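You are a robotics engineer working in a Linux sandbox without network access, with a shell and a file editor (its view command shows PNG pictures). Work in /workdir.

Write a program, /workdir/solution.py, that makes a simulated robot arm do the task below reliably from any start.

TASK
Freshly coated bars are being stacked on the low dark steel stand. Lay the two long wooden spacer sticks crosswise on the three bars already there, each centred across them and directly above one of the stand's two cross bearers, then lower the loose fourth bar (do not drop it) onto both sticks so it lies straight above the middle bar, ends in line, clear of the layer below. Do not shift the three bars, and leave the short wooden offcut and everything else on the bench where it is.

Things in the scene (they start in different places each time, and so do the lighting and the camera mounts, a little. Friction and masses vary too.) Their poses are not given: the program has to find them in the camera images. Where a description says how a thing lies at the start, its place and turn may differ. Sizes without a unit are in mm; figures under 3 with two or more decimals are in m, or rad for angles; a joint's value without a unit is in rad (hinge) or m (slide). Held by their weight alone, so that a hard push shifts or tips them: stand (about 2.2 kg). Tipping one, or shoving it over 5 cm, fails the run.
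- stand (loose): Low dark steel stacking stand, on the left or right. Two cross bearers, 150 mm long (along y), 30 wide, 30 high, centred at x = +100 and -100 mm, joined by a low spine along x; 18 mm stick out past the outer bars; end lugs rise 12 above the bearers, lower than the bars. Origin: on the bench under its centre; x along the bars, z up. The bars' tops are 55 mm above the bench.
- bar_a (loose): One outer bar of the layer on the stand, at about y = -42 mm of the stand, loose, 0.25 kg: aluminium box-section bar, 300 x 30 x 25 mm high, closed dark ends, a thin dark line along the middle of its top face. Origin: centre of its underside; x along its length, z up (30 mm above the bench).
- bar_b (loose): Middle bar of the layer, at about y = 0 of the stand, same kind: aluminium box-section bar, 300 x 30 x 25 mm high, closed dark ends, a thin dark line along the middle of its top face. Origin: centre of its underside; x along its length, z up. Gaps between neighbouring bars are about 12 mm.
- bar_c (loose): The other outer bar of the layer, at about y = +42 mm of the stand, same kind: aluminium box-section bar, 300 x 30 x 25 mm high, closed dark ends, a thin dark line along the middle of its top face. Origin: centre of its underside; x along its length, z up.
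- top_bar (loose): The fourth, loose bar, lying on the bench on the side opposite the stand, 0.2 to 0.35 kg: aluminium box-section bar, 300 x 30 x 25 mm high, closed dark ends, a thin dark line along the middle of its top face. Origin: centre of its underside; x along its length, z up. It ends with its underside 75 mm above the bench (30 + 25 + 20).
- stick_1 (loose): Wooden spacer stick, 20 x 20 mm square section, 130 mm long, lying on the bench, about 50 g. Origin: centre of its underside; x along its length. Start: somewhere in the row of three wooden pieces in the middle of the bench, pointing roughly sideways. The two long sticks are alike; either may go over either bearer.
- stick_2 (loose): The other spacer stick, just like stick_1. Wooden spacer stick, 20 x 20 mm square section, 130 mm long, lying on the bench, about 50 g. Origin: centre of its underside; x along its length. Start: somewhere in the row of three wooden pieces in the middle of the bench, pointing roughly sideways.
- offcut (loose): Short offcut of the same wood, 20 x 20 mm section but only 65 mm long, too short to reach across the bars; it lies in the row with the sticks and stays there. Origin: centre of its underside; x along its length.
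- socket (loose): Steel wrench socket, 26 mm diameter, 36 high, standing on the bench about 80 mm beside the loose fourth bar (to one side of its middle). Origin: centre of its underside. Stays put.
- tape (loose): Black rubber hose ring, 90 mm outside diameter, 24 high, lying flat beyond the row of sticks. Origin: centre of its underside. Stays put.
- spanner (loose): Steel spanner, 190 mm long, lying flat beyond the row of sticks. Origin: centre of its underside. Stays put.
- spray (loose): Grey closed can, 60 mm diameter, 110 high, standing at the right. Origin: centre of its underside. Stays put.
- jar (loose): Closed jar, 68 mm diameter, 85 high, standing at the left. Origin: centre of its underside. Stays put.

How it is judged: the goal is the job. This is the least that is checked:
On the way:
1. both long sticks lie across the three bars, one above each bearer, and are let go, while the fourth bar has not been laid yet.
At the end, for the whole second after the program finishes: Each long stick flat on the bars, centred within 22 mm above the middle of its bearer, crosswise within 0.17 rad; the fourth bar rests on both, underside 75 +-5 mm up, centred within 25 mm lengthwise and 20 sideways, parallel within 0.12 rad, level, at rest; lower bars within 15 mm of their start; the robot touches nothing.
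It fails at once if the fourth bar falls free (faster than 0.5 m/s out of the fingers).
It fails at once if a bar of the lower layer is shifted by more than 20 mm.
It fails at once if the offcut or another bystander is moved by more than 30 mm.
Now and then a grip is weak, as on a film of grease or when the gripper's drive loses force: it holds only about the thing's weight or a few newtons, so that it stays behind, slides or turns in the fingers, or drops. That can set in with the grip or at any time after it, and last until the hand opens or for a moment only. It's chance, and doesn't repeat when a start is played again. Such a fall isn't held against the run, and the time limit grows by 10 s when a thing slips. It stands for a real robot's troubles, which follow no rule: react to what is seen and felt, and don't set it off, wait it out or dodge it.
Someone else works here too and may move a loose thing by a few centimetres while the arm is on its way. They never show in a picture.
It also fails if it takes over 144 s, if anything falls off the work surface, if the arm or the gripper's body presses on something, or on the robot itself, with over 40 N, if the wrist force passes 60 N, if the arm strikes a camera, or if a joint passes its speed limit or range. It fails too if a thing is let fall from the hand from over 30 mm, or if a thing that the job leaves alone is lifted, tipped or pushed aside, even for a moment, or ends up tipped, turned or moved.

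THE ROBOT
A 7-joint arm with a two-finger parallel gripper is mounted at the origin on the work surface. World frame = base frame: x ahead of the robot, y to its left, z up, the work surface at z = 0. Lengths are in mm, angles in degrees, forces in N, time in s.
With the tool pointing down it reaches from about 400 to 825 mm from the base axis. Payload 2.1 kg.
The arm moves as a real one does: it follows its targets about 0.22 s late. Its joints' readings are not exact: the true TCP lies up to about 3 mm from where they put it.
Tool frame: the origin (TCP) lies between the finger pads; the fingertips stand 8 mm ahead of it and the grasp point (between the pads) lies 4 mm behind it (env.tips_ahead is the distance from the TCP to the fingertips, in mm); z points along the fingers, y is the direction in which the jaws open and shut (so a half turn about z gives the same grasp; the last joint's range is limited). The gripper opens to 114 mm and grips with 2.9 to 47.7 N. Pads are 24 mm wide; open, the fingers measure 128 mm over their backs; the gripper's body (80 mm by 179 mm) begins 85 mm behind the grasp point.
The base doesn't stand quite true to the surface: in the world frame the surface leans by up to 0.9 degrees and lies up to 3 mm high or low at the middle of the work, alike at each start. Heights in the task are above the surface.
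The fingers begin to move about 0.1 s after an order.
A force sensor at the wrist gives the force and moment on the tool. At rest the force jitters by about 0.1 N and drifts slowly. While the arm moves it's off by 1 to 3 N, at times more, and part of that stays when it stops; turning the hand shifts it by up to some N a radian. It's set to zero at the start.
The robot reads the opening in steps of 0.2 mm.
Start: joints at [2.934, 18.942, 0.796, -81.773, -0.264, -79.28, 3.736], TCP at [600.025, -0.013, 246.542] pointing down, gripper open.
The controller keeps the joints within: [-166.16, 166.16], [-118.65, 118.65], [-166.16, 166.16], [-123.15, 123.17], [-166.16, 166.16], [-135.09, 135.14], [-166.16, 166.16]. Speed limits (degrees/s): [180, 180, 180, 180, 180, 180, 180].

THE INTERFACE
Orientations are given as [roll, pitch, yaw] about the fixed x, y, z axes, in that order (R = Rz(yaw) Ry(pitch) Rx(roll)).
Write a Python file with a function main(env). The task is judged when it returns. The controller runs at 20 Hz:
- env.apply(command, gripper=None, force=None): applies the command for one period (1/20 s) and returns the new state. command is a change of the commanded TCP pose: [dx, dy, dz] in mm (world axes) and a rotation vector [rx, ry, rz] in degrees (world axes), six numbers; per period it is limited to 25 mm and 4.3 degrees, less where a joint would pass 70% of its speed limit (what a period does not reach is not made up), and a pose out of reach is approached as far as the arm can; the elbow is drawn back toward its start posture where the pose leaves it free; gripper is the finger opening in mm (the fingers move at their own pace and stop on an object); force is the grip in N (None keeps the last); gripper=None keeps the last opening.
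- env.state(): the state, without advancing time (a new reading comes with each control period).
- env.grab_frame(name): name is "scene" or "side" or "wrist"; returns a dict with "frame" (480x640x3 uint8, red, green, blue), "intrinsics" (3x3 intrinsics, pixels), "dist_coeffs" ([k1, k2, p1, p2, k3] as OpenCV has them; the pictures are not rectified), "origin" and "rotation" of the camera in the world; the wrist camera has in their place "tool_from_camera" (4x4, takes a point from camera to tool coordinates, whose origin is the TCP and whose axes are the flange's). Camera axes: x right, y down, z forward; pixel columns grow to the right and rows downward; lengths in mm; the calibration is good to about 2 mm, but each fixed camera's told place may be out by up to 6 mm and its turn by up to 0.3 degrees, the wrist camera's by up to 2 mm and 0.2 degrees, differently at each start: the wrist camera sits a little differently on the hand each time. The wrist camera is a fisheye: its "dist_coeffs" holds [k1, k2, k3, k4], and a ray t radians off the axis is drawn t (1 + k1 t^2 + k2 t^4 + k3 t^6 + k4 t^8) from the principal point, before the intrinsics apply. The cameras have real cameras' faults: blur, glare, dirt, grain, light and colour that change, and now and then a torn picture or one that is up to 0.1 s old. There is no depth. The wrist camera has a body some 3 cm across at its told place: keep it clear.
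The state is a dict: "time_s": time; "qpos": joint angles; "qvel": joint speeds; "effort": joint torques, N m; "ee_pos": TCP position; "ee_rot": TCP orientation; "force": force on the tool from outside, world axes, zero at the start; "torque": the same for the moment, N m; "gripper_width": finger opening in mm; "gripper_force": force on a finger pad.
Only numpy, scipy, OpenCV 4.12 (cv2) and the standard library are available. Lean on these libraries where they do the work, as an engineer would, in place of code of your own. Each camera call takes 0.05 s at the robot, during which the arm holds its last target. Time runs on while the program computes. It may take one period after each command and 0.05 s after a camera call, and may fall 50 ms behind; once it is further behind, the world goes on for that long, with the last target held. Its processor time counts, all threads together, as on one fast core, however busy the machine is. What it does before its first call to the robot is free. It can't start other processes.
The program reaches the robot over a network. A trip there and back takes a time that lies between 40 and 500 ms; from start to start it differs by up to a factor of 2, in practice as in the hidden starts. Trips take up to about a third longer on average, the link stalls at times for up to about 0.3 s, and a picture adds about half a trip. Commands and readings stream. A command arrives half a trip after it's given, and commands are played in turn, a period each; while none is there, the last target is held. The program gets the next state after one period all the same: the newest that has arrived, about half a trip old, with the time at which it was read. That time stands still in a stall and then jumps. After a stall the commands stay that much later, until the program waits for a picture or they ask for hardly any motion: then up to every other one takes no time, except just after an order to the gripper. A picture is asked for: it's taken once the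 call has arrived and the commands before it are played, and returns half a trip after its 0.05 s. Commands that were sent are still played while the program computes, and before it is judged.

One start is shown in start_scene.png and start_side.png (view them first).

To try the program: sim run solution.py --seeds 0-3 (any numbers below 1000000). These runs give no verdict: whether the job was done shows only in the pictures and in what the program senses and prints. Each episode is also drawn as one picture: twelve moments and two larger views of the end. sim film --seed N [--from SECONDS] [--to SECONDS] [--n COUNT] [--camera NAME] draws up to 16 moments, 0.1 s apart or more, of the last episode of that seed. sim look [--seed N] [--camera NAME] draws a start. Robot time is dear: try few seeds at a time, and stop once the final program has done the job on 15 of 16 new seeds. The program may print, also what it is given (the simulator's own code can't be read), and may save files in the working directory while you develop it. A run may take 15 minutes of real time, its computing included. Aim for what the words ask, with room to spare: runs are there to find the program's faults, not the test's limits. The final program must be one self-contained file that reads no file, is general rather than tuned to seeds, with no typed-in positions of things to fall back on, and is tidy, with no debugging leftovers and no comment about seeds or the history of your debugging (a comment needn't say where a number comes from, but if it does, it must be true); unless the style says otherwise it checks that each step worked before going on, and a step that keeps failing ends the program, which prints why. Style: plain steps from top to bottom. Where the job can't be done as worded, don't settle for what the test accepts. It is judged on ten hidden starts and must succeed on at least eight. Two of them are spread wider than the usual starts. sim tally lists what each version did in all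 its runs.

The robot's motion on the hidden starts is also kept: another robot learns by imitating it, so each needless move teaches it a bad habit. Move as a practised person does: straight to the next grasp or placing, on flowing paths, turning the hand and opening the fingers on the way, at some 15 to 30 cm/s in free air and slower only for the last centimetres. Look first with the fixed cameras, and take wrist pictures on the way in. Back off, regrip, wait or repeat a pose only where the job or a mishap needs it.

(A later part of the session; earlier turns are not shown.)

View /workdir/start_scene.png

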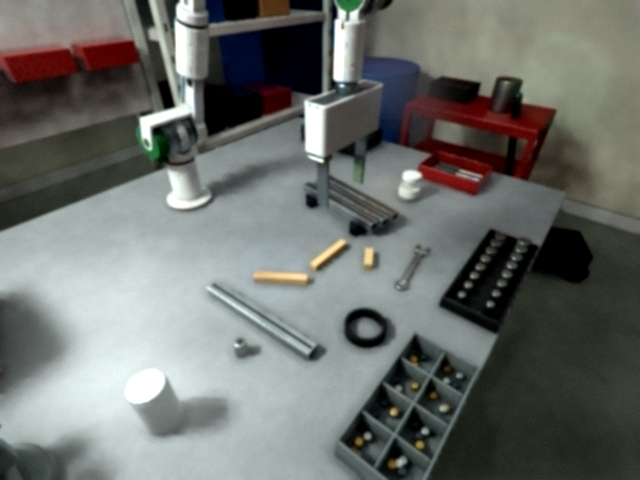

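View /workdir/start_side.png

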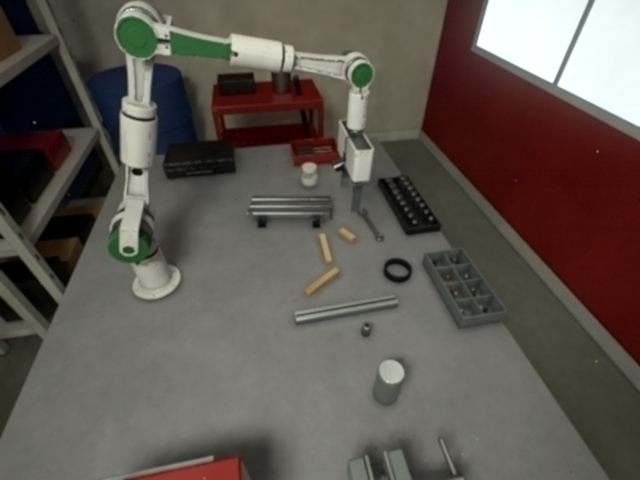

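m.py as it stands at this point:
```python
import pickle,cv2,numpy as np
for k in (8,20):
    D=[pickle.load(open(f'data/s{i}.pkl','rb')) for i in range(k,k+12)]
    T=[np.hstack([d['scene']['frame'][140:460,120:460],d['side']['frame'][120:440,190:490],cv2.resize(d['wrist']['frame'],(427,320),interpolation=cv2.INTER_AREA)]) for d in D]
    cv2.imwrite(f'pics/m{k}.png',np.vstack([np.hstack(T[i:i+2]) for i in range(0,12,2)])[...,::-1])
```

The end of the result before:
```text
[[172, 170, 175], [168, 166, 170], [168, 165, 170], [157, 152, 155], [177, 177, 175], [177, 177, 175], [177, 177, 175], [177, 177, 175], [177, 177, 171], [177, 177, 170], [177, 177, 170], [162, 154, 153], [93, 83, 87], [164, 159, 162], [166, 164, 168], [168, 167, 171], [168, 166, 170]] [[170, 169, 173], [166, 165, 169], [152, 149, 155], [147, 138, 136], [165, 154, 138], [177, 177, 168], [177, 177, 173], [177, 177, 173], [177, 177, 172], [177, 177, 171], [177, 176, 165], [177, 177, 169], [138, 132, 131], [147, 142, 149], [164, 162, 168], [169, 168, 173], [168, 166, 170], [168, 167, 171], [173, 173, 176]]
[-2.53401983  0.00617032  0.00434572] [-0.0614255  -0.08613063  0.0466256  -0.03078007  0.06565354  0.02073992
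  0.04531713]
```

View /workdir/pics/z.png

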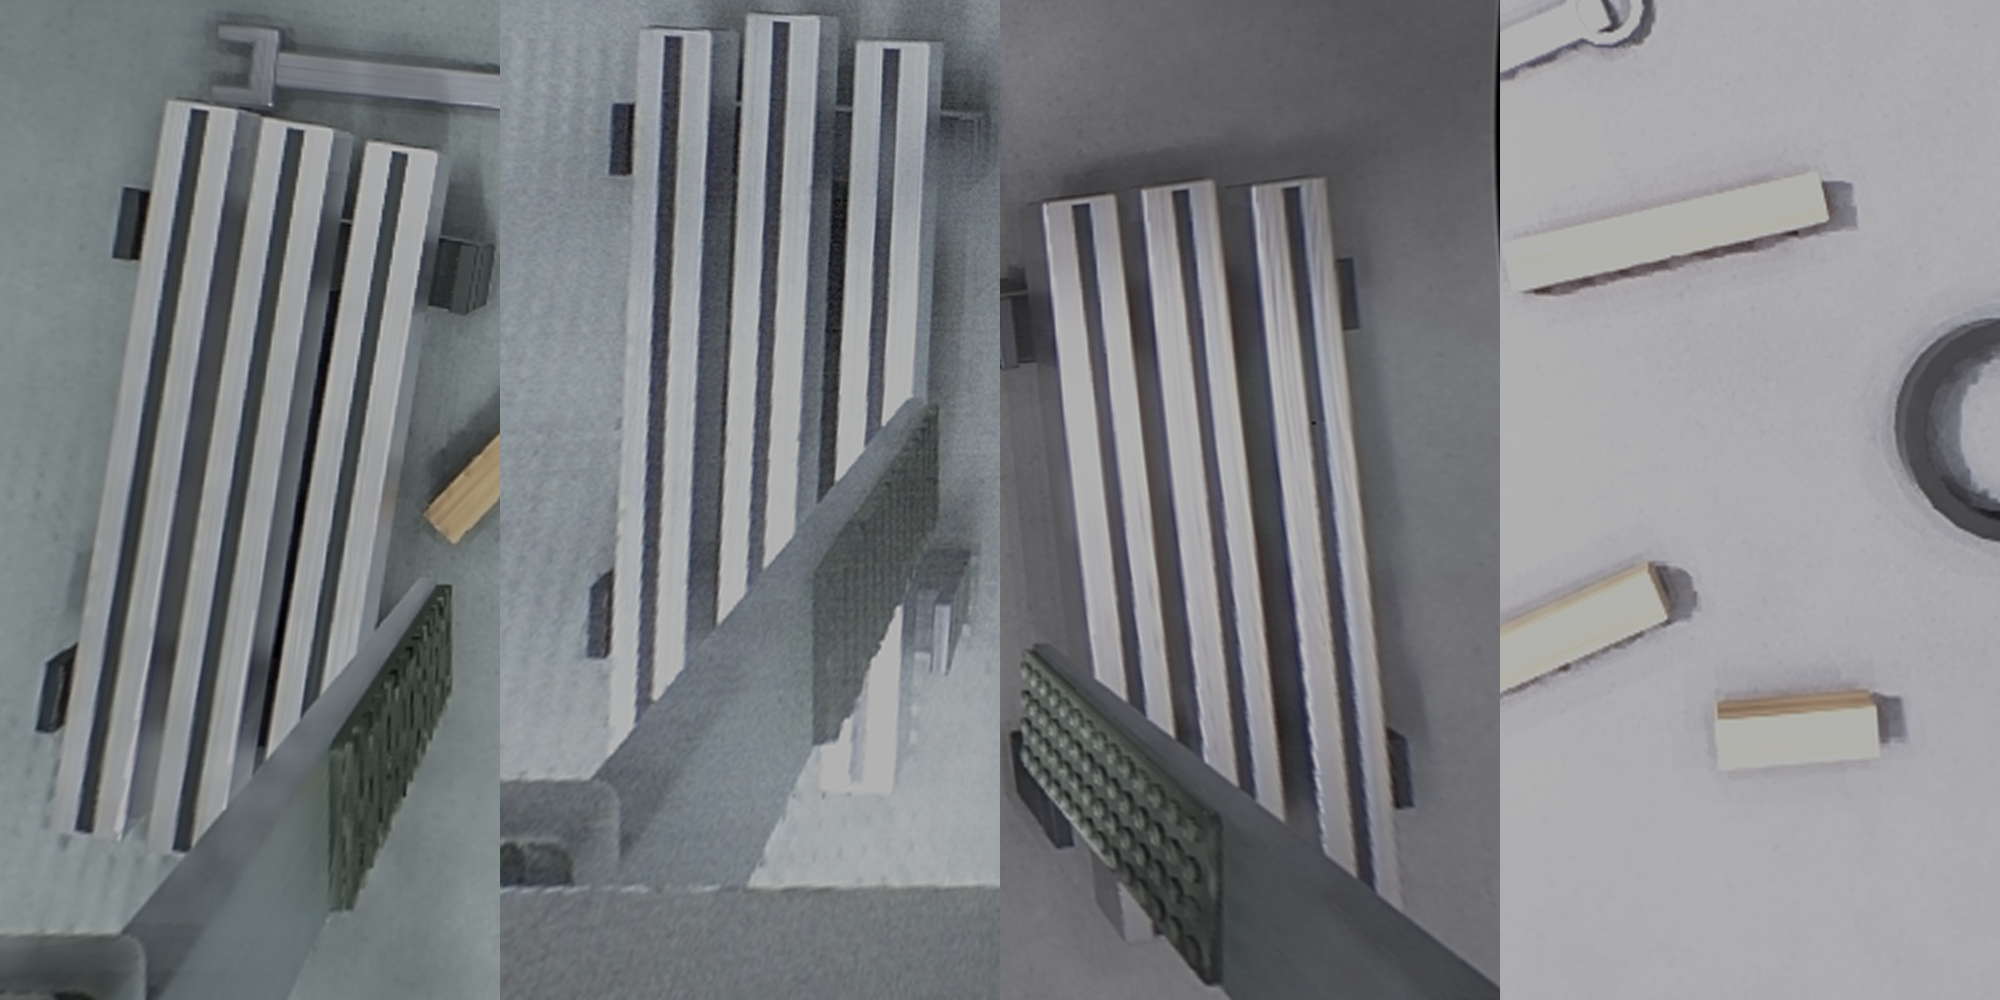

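```bash
cd /workdir; cat > vis.py <<'E'
"""Lay two spacer sticks across the bars on the stand, then the fourth bar on the sticks.

Lengths are in mm and angles in degrees. A pose is [x, y, yaw]; a height is above the bench.
Things are found by matching their outlines in top-down maps made from the camera pictures.
"""
from collections import namedtuple

import cv2
import numpy as np
from scipy.spatial.transform import Rotation

cv2.setNumThreads(1)

Size = namedtuple("Size", "length width height")
Found = namedtuple("Found", "pose score")

STICK = Size(130, 20, 20)
OFFCUT = Size(65, 20, 20)
BAR = Size(300, 30, 25)
LAYER = Size(300, 114, 55)          # the three bars on the stand; the height is that of their tops
BEARER = Size(30, 150, 30)
BEARER_X = (-100, 100)
BAR_Y = (-42, 0, 42)
LUG_HEIGHT = 42
LINE_WIDTH = 7                      # the dark line on a bar
CAN, RING, SOCKET = (30, 110), (45, 24), (13, 36)       # radius, height


# ---------------------------------------------------------------- geometry

def bench_z(x, y):
    """World z of the bench, calibrated by touching it with the fingertips."""
    return -2.53 + 0.00617 * (x - 600) + 0.00435 * y


def above(pose, height):
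    return np.array([pose[0], pose[1], bench_z(pose[0], pose[1]) + height])


def turn(yaw):
    c, s = np.cos(np.radians(yaw)), np.sin(np.radians(yaw))
    return np.array([[c, -s], [s, c]])


def shifted(pose, dx=0.0, dy=0.0, dyaw=0.0):
    """The pose that lies at (dx, dy, dyaw) in the frame of `pose`."""
    return np.r_[pose[:2] + turn(pose[2]) @ [dx, dy], pose[2] + dyaw]


def offset(frame, pose):
    """`pose` in the frame of `frame`; all things here look the same after a half turn."""
    return np.r_[(pose[:2] - frame[:2]) @ turn(frame[2]), (pose[2] - frame[2] + 90) % 180 - 90]


def close_to(pose, goal, distance, angle):
    dx, dy, dyaw = offset(goal, pose)
    return np.hypot(dx, dy) < distance and abs(dyaw) < angle


def corners(xs, ys, zs):
    return np.array([(x, y, z) for x in xs for y in ys for z in zs], float)


def spread(limit, step):
    return np.arange(-limit, limit + step / 2, step)


# ---------------------------------------------------------------- pictures

class View:
    """One picture: where it was taken from, its brightness and wood tint, and what the hand hides."""

    def __init__(self, shot, state):
        self.intrinsics = np.asarray(shot["intrinsics"], float)
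        self.distortion = np.asarray(shot["dist_coeffs"], float)
        self.on_wrist = "tool_from_camera" in shot
        tool = Rotation.from_euler("xyz", state["ee_rot"], degrees=True).as_matrix()
        if self.on_wrist:
            mount = np.asarray(shot["tool_from_camera"])
            self.axes, self.origin = tool @ mount[:3, :3], state["ee_pos"] + tool @ mount[:3, 3]
        else:
            self.axes = Rotation.from_euler("xyz", shot["rotation"], degrees=True).as_matrix()
            self.origin = np.asarray(shot["origin"])

        seen = np.zeros(shot["frame"].shape[:2], np.uint8)
        seen[3:-3, 3:-3] = 1
        half = state["gripper_width"] / 2
        hand = [corners((-42, 42), (y, y + 30), (-86, -130)) for y in range(-90, 90, 30)]
        hand += [np.r_[corners((-14, 14), (s * (half - 2), s * (half + 10)), (10,)),
                       corners((-18, 18), (s * (half - 2), s * (half + 20)), (-89,))] for s in (-1, 1)]
        for part in hand:
            outline = self.project(state["ee_pos"] + part @ tool.T).round().astype(np.int32)
            cv2.fillConvexPoly(seen, cv2.convexHull(outline), 0)

        red, green, blue = cv2.split(shot["frame"].astype(np.float32))
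        light = np.sqrt((red + green + blue) / 3 + 4)
        tint = np.log((cv2.blur(red, (3, 3)) + 10) / (cv2.blur(blue, (3, 3)) + 10))
        middle = np.s_[20:400:3, 120:520:3] if self.on_wrist else np.s_[200:380:2, 220:420:2]
        grey, woody = np.percentile(tint[middle][seen[middle] > 0], (50, 99))
        wood = np.clip((tint - grey) / np.clip(0.6 * (woody - grey), 0.04, 0.4), 0, 1)
        self.layers = cv2.merge([light, wood.astype(np.float32), seen.astype(np.float32)])

    def project(self, points):
        local = (points.reshape(-1, 1, 3) - self.origin) @ self.axes
        local[..., 2] = np.maximum(local[..., 2], 1)
        model = cv2.fisheye if self.on_wrist else cv2
        pixels = model.projectPoints(local, np.zeros(3), np.zeros(3), self.intrinsics, self.distortion)[0]
        return pixels.reshape(points.shape[:-1] + (2,))

    def top_down(self, centre, height, cells, cell):
        """Square map of the plane at `height`, with x along its rows; `cells` is a multiple of 8."""
        steps = (np.arange(-8, cells + 8, 8) + 3.5 - (cells - 1) / 2) * cell
        x, y = np.meshgrid(centre[0] + steps, centre[1] + steps)
        pixels = self.project(np.dstack([x, y, bench_z(x, y) + height])).astype(np.float32)
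        pixels = cv2.resize(pixels, None, fx=8, fy=8)[8:-8, 8:-8]
        return cv2.split(cv2.remap(self.layers, pixels, None, cv2.INTER_LINEAR, borderMode=cv2.BORDER_REPLICATE))


def evidence(views, centre, height, radius, cell):
    """Maps of brightness slope (2 channels), edge direction (2) and wood (1), averaged over the views."""
    cells = 8 * int(radius / cell / 4 + 1)
    total, weights = np.zeros((5, cells, cells), np.float32), 0
    for view in views:
        light, wood, seen = view.top_down(centre, height, cells, cell)
        light = cv2.GaussianBlur(light, (0, 0), 0.6)
        gx, gy = (cv2.Sobel(light, -1, *order, scale=1 / 8) for order in ((1, 0), (0, 1)))
        slope = cv2.magnitude(gx, gy) + 1e-6
        grain = 3 * float(np.median(slope[::4, ::4])) + 0.04
        weight = seen * (1.0 if view.on_wrist else 0.7)
        gain = weight / (grain + cv2.dilate(slope, np.ones((3, 3))))
        total += (gx * gain, gy * gain, (gx * gx - gy * gy) * gain / slope, 2 * gx * gy * gain / slope, wood * weight)
        weights = weights + weight
    return total / np.maximum(weights, 1.0)


# A shape maps heights to lists of parts. A part is (feature, x0, x1, y0, y1, weight): the
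# feature's mean over that rectangle counts with that weight. The features are "rise" (brighter
# toward +y), "edge" (+1 for an edge along x, -1 for one along y) and "wood".

def outline_parts(size, y, sides, ends):
    a, b = size.length / 2, size.width / 2
    return ([("edge", -a, a, y + s * b, y + s * b, sides / 2) for s in (-1, 1)]
            + [("edge", s * a, s * a, y - b + 2, y + b - 2, -ends / 2) for s in (-1, 1)])


def bar_parts(y=0, weight=1.0):
    a, b = BAR.length / 2, LINE_WIDTH / 2
    line = [("rise", -a, a, y + s * b, y + s * b, s * 0.28 * weight) for s in (-1, 1)]
    return line + outline_parts(BAR, y, 0.3 * weight, 0.14 * weight)


def wood_parts(size):
    a, b = size.length / 2, size.width / 2
    return ([("wood", -a, a, -b, b, 0.6)] + outline_parts(size, 0, 0.26, 0.14)
            + [("wood", -a, a, y, y + 5, -0.15) for y in (b, -b - 5)]
            + [("wood", x, x + 12, -b, b, -0.15) for x in (a, -a - 12)])


def bearer_shape(xs, weight):
    """The sides of the bearers' ends and of their lugs, where they stick out past the bars."""
    spans = {BEARER.height: ((58, 69), (-69, -58)), LUG_HEIGHT: ((69, 75), (-75, -69))}
    sides = [x + s * BEARER.length / 2 for x in xs for s in (-1, 1)]
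    return {height: [("edge", x, x, *y, -weight / (4 * len(sides))) for x in sides for y in ys]
            for height, ys in spans.items()}


def shape_of(size, level=0):
    """A bar or a piece of wood whose underside is at the height `level`."""
    return {level + size.height: bar_parts() if size == BAR else wood_parts(size)}


LAYER_SHAPE = {LAYER.height: [part for y in BAR_Y for part in bar_parts(y, 1 / 3)]}
STAND_SHAPE = {**LAYER_SHAPE, **bearer_shape(BEARER_X, 0.15)}


def search(views, shape, guess, reach, turns, cell, count=1):
    """Best matches of a shape, `count` for each turn, up to `reach` (along, across) from the guess."""
    reach = np.broadcast_to(reach, 2)
    extent = np.abs([part[1:5] for parts in shape.values() for part in parts]).max(0).reshape(2, 2).max(1)
    nx, ny = np.round(reach / cell).astype(int)
    hx, hy = np.ceil(extent / cell).astype(int) + (nx + 2, ny + 2)
    maps = {height: evidence(views, guess, height, np.hypot(hx, hy) * cell, cell) for height in shape}
    matches = []
    for dyaw in turns:
        frame = shifted(guess, dyaw=dyaw)
        axes, double = turn(frame[2]), turn(2 * frame[2])
        mixes = {"rise": (0, axes[0, 1], 1, axes[1, 1]), "edge": (2, -double[0, 0], 3, -double[1, 0]),
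                 "wood": (4, 1, 4, 0)}
        score = np.zeros((2 * ny + 1, 2 * nx + 1), np.float32)
        for height, parts in shape.items():
            warp = np.c_[axes, (maps[height].shape[1] - 1) / 2 - axes @ [hx, hy]]
            sums = {}
            for feature in {part[0] for part in parts}:
                i, a, j, b = mixes[feature]
                mixed = cv2.addWeighted(maps[height][i], a, maps[height][j], b, 0)
                mixed = cv2.warpAffine(mixed, warp, (2 * hx + 1, 2 * hy + 1),
                                       flags=cv2.INTER_LINEAR | cv2.WARP_INVERSE_MAP)
                sums[feature] = cv2.integral(mixed, sdepth=cv2.CV_32F)
            for feature, x0, x1, y0, y1, weight in parts:
                width, depth = max((x1 - x0) / cell, 1), max((y1 - y0) / cell, 1)
                for sx, sy in ((-1, -1), (-1, 1), (1, -1), (1, 1)):
                    corner = (hx + 0.5 + ((x0 + x1) / cell + sx * width) / 2,
                              hy + 0.5 + ((y0 + y1) / cell + sy * depth) / 2)
                    patch = cv2.getRectSubPix(sums[feature], score.shape[::-1], corner)
                    score = cv2.scaleAdd(patch, sx * sy * weight / (width * depth), score)
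        for _ in range(count):
            _, best, _, (i, j) = cv2.minMaxLoc(score)
            matches.append(Found(shifted(frame, (i - nx) * cell, (j - ny) * cell), best))
            cv2.ellipse(score, (i, j), tuple((2 * extent / cell).astype(int)), 0, 0, 360, -1, -1)
    return sorted(matches, key=lambda found: -found.score)


def locate(views, shape, guess, reach, swing):
    """Exact pose of a thing that lies within `reach` and `swing` of the guess."""
    rough = search(views, shape, guess, reach, spread(swing, 2), 2.0)[0]
    return search(views, shape, rough.pose, (6, 4), spread(2, 0.4), 1.0)[0]


def find_disc(views, disc, centre, reach):
    """The best match for the round top of an upright thing."""
    radius, height, cell = *disc, 2.0
    maps = evidence(views, centre, height, reach + radius, cell)
    x, y = np.meshgrid(*[spread(radius // 2 + 2, 1) * cell] * 2)
    rim = np.exp(-(np.hypot(x, y) - radius) ** 2 / 2)
    rim, angle = rim / rim.sum(), 2 * np.arctan2(y, x)
    score = cv2.filter2D(maps[2], -1, rim * np.cos(angle)) + cv2.filter2D(maps[3], -1, rim * np.sin(angle))
    _, best, _, spot = cv2.minMaxLoc(score)
    return Found(np.r_[centre[:2] + (np.array(spot) - (len(score) - 1) / 2) * cell, 0], best)


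def distance_to(points, pose, size):
    """Distance of points in the plane from the footprint of a box."""
    outside = np.abs((points - pose[:2]) @ turn(pose[2])) - (size.length / 2, size.width / 2)
    return np.linalg.norm(np.maximum(outside, 0), axis=-1)


def work_area(side):
    """Centre of the left (+1), middle (0) or right (-1) part of the arm's reach."""
    return np.array([570.0, 270.0 * side, 0.0])


def reachable(matches):
    return [found for found in matches if 330 < np.hypot(*found.pose[:2]) < 825]


def find_stand(views):
    matches = [found for side in (-1, 1)
               for found in search(views, LAYER_SHAPE, work_area(side), 210, spread(50, 2.5), 2.5)]
    rough = max(reachable(matches), key=lambda found: found.score)
    return search(views, STAND_SHAPE, rough.pose, (30, 6), spread(2, 1), 2.0)[0]


def find_bar(views, stand):
    matches = search(views, shape_of(BAR), work_area(-np.sign(stand[1])), 220, spread(90, 2), 2.5, 2)
    return next(found for found in reachable(matches) if distance_to(found.pose[:2], stand, LAYER) > 50)


def find_sticks(views):
    """The two best matches for a long stick that do not overlap."""
    first, *rest = reachable(search(views, shape_of(STICK), work_area(0), 260, spread(90, 4), 2.5, 3))
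    return first, next(found for found in rest if distance_to(found.pose[:2], first.pose, STICK) > 12)


def find_offcut(views, sticks):
    matches = reachable(search(views, shape_of(OFFCUT), work_area(0), 260, spread(90, 7.5), 2.5, 5))
    return next(found for found in matches if all(distance_to(found.pose[:2], stick, STICK) > 12 for stick in sticks))
E
cat > t1.py <<'E'
from vis import *
import pickle,time
np.set_printoptions(precision=0,suppress=True)
def box(im,v,pose,size,h,col):
    a,b=size.length/2,size.width/2
    c=np.array([(a,b),(a,-b),(-a,-b),(-a,b),(a,b)]);c=np.vstack([np.linspace(c[i],c[i+1],8) for i in range(4)])
    P=np.array([above(shifted(pose,*q),h) for q in c]);cv2.polylines(im,[(v.project(P)*16).astype('i4')],True,col,1,cv2.LINE_AA,4)
if __name__=='__main__':
  T=[]
  for i in range(32):
    d=pickle.load(open(f'data/s{i}.pkl','rb'));t=[time.process_time()]
    N=('scene','side','wrist');V=[View(d[n],d['state']) for n in N];t.append(time.process_time())
    st=find_stand(V);t.append(time.process_time());b=find_bar(V,st.pose);t.append(time.process_time());s=find_sticks(V);o=find_offcut(V,[k.pose for k in s]);t.append(time.process_time())
    can=find_disc(V[:2],CAN,b.pose,200);ring=find_disc(V,RING,work_area(0),260);so=find_disc(V,SOCKET,b.pose,100);t.append(time.process_time())
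    print(i,*['%s %.2f'%(f.pose,f.score) for f in(st,b)],*['%.2f'%f.score for f in (*s,o,ring)],'can %s %.2f sock %s %.2f'%(offset(b.pose,can.pose)[:2],can.score,offset(b.pose,so.pose)[:2],so.score),np.diff(t)*1000)
    I=[]
    for n,v in zip(N,V):
        im=d[n]['frame'].copy()
        for y in BAR_Y: box(im,v,shifted(st.pose,0,y),BAR,55,(255,0,0))
        box(im,v,b.pose,BAR,25,(255,0,0));box(im,v,o.pose,OFFCUT,20,(0,255,0))
        for k in s: box(im,v,k.pose,STICK,20,(0,0,255))
        for f,D in((can,CAN),(ring,RING),(so,SOCKET)): box(im,v,f.pose,Size(2*D[0],2*D[0],0),D[1],(255,0,255))
        I.append(im)
    T.append(np.hstack([I[1][120:440,210:450],cv2.resize(I[2],(427,320),interpolation=cv2.INTER_AREA)]))
  T+=[T[0]*0]*4
  for k in(0,18): cv2.imwrite(f'pics/d{k}.png',np.vstack([np.hstack(T[i:i+3]) for i in range(k,k+18,3)])[...,::-1])
E
python3 t1.py
```

View /workdir/pics/d0.png

View /workdir/pics/d18.png

```text
0 [577. 309. -11.] 0.19 [ 602. -241.  -58.] 0.44 0.34 0.31 0.32 0.63 can [135. -92.] 0.45 sock [-1. 80.] 0.27 [ 29. 158.  88. 103.  32.]
1 [ 621. -342.   10.] 0.50 [533. 385. -78.] 0.47 0.38 0.37 0.41 0.56 can [-18. 111.] 0.34 sock [-57.  85.] 0.28 [ 11. 154.  87. 105.  32.]
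2 [406. 233. -10.] 0.20 [ 473. -311.   16.] 0.46 0.42 0.35 0.38 0.59 can [  95. -124.] 0.52 sock [17. 84.] 0.34 [  8. 158.  91. 105.  32.]
3 [ 601. -226.    2.] 0.48 [561. 313. -36.] 0.38 0.45 0.44 0.36 0.57 can [-92.  63.] 0.36 sock [-109.   16.] 0.18 [ 11. 160.  92. 106.  31.]
4 [576. 190.  -9.] 0.28 [ 605. -351.   38.] 0.38 0.34 0.29 0.33 0.51 can [-111. -115.] 0.57 sock [-29.  88.] 0.20 [  8. 156.  91. 104.  31.]
5 [ 521. -354.   -5.] 0.49 [517. 273. -82.] 0.25 0.42 0.36 0.38 0.56 can [-102.   84.] 0.34 sock [  46. -110.] 0.25 [  8. 158.  90. 106.  32.]
6 [538. 176.  -4.] 0.26 [ 566. -263.    8.] 0.28 0.39 0.32 0.39 0.54 can [ -22. -147.] 0.40 sock [-12.  83.] 0.24 [  8. 154.  90. 104.  31.]
7 [ 444. -253.   -6.] 0.48 [567. 313.  58.] 0.33 0.43 0.30 0.25 0.55 can [-66.  73.] 0.24 sock [ 4. 48.] 0.21 [  9. 160.  92. 108.  32.]
8 [400. 240.   6.] 0.22 [ 594. -223.   14.] 0.40 0.40 0.28 0.33 0.53 can [148.  36.] 0.28 sock [-64.  54.] 0.23 [  8. 162.  89. 102.  31.]
9 [ 571. -205.    5.] 0.35 [530. 247.   8.] 0.33 0.36 0.28 0.21 0.52 can [ 70. 173.] 0.40 sock [-28.  66.] 0.24 [ 10. 161.  92. 108.  32.]
10 [599. 299.  -8.] 0.21 [ 558. -334.   84.] 0.45 0.39 0.35 0.30 0.59 can [-102.  -72.] 0.44 sock [ 29. -76.] 0.25 [  8. 163.  93. 109.  37.]
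11 [ 396. -199.  -48.] 0.20 [370. 404.  -6.] 0.18 0.36 0.33 0.33 0.55 can [198.  20.] 0.29 sock [ -93. -123.] 0.14 [ 13. 165.  92. 107.  32.]
12 [ 606. -267.   -8.] 0.37 [477. 427. -64.] 0.30 0.38 0.29 0.41 0.58 can [218. 106.] 0.32 sock [ 37. -90.] 0.23 [  8. 162.  91. 104.  32.]
13 [ 477. -274.   -6.] 0.49 [525. 384. -64.] 0.44 0.37 0.32 0.37 0.61 can [30. 82.] 0.33 sock [ 46. -72.] 0.22 [  9. 160.  92. 105.  32.]
14 [ 453. -356.    8.] 0.42 [424. 225.  -6.] 0.27 0.44 0.39 0.27 0.54 can [152. 206.] 0.28 sock [ 15. -78.] 0.22 [  8. 159.  90. 103.  32.]
15 [426. 260. -10.] 0.23 [ 484. -306.   82.] 0.52 0.46 0.31 0.26 0.57 can [ -96. -132.] 0.50 sock [ 17. -81.] 0.25 [ 10. 157.  92. 103.  31.]
16 [ 440. -384.   -2.] 0.27 [469. 334.  42.] 0.35 0.41 0.30 0.22 0.60 can [203. -57.] 0.34 sock [ 41. -84.] 0.22 [ 10. 164.  92. 102.  31.]
17 [611. 256.  -2.] 0.30 [ 485. -181.    6.] 0.59 0.34 0.30 0.40 0.58 can [209.  11.] 0.29 sock [22. 31.] 0.25 [  8. 161.  91. 102.  32.]
18 [ 566. -307.  -11.] 0.20 [591. 292.  36.] 0.21 0.37 0.34 0.34 0.43 can [95. 61.] 0.28 sock [-50.  87.] 0.18 [  8. 157.  88. 104.  32.]
19 [ 394. -219.  -10.] 0.62 [516. 396.  80.] 0.27 0.41 0.39 0.31 0.61 can [ 54. -73.] 0.32 sock [  9. -58.] 0.21 [  8. 160.  90. 102.  30.]
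20 [ 542. -332.    1.] 0.61 [458. 372. -22.] 0.26 0.33 0.30 0.26 0.50 can [98. 80.] 0.25 sock [50. 56.] 0.19 [ 10. 159.  88. 102.  29.]
21 [627. 272.  -8.] 0.23 [ 401. -294.  -64.] 0.40 0.38 0.30 0.25 0.45 can [232.  86.] 0.37 sock [ 5. 81.] 0.24 [  7. 151.  87. 100.  30.]
22 [ 523. -235.    2.] 0.46 [445. 198.  40.] 0.36 0.44 0.33 0.30 0.54 can [264.  54.] 0.22 sock [13. 51.] 0.27 [  9. 153.  85. 101.  30.]
23 [622. 353.  -9.] 0.27 [ 481. -259.    6.] 0.38 0.41 0.37 0.24 0.49 can [ 128. -185.] 0.50 sock [  5. -80.] 0.29 [  8. 149.  86. 101.  30.]
24 [ 620. -212.    0.] 0.34 [423. 348.  50.] 0.36 0.35 0.32 0.30 0.45 can [ 162. -116.] 0.28 sock [ 27. -80.] 0.29 [  8. 152.  88. 101.  30.]
25 [394. 260.  -4.] 0.14 [ 550. -320.  -78.] 0.46 0.31 0.30 0.36 0.49 can [  19. -109.] 0.37 sock [-56.  78.] 0.23 [  9. 157.  90. 107.  31.]
26 [429. 225.   5.] 0.30 [ 563. -307.   80.] 0.43 0.43 0.35 0.43 0.59 can [-132.  -75.] 0.40 sock [25. 85.] 0.35 [  8. 161.  93. 112.  33.]
27 [ 539. -193.   -4.] 0.45 [566. 263.  38.] 0.38 0.44 0.28 0.33 0.47 can [121. -25.] 0.30 sock [-61. -73.] 0.14 [ 10. 159.  89. 107.  31.]
28 [582. 352. -11.] 0.20 [ 418. -209.   -6.] 0.41 0.41 0.36 0.30 0.51 can [139. 195.] 0.17 sock [ 46. -81.] 0.34 [  8. 157.  91. 108.  32.]
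29 [379. 209.  -6.] 0.22 [ 406. -163.   62.] 0.28 0.47 0.44 0.27 0.51 can [ -22. -174.] 0.16 sock [-35. -90.] 0.29 [ 11. 154.  91. 102.  33.]
30 [619. 359.   2.] 0.24 [ 552. -271.   12.] 0.56 0.46 0.34 0.43 0.59 can [  15. -176.] 0.38 sock [-29.  79.] 0.31 [  9. 155.  91. 106.  33.]
31 [ 584. -238.   -1.] 0.42 [609. 231. -40.] 0.42 0.38 0.37 0.27 0.55 can [-81. 111.] 0.22 sock [13. 67.] 0.21 [ 10. 156.  92. 106.  31.]
```

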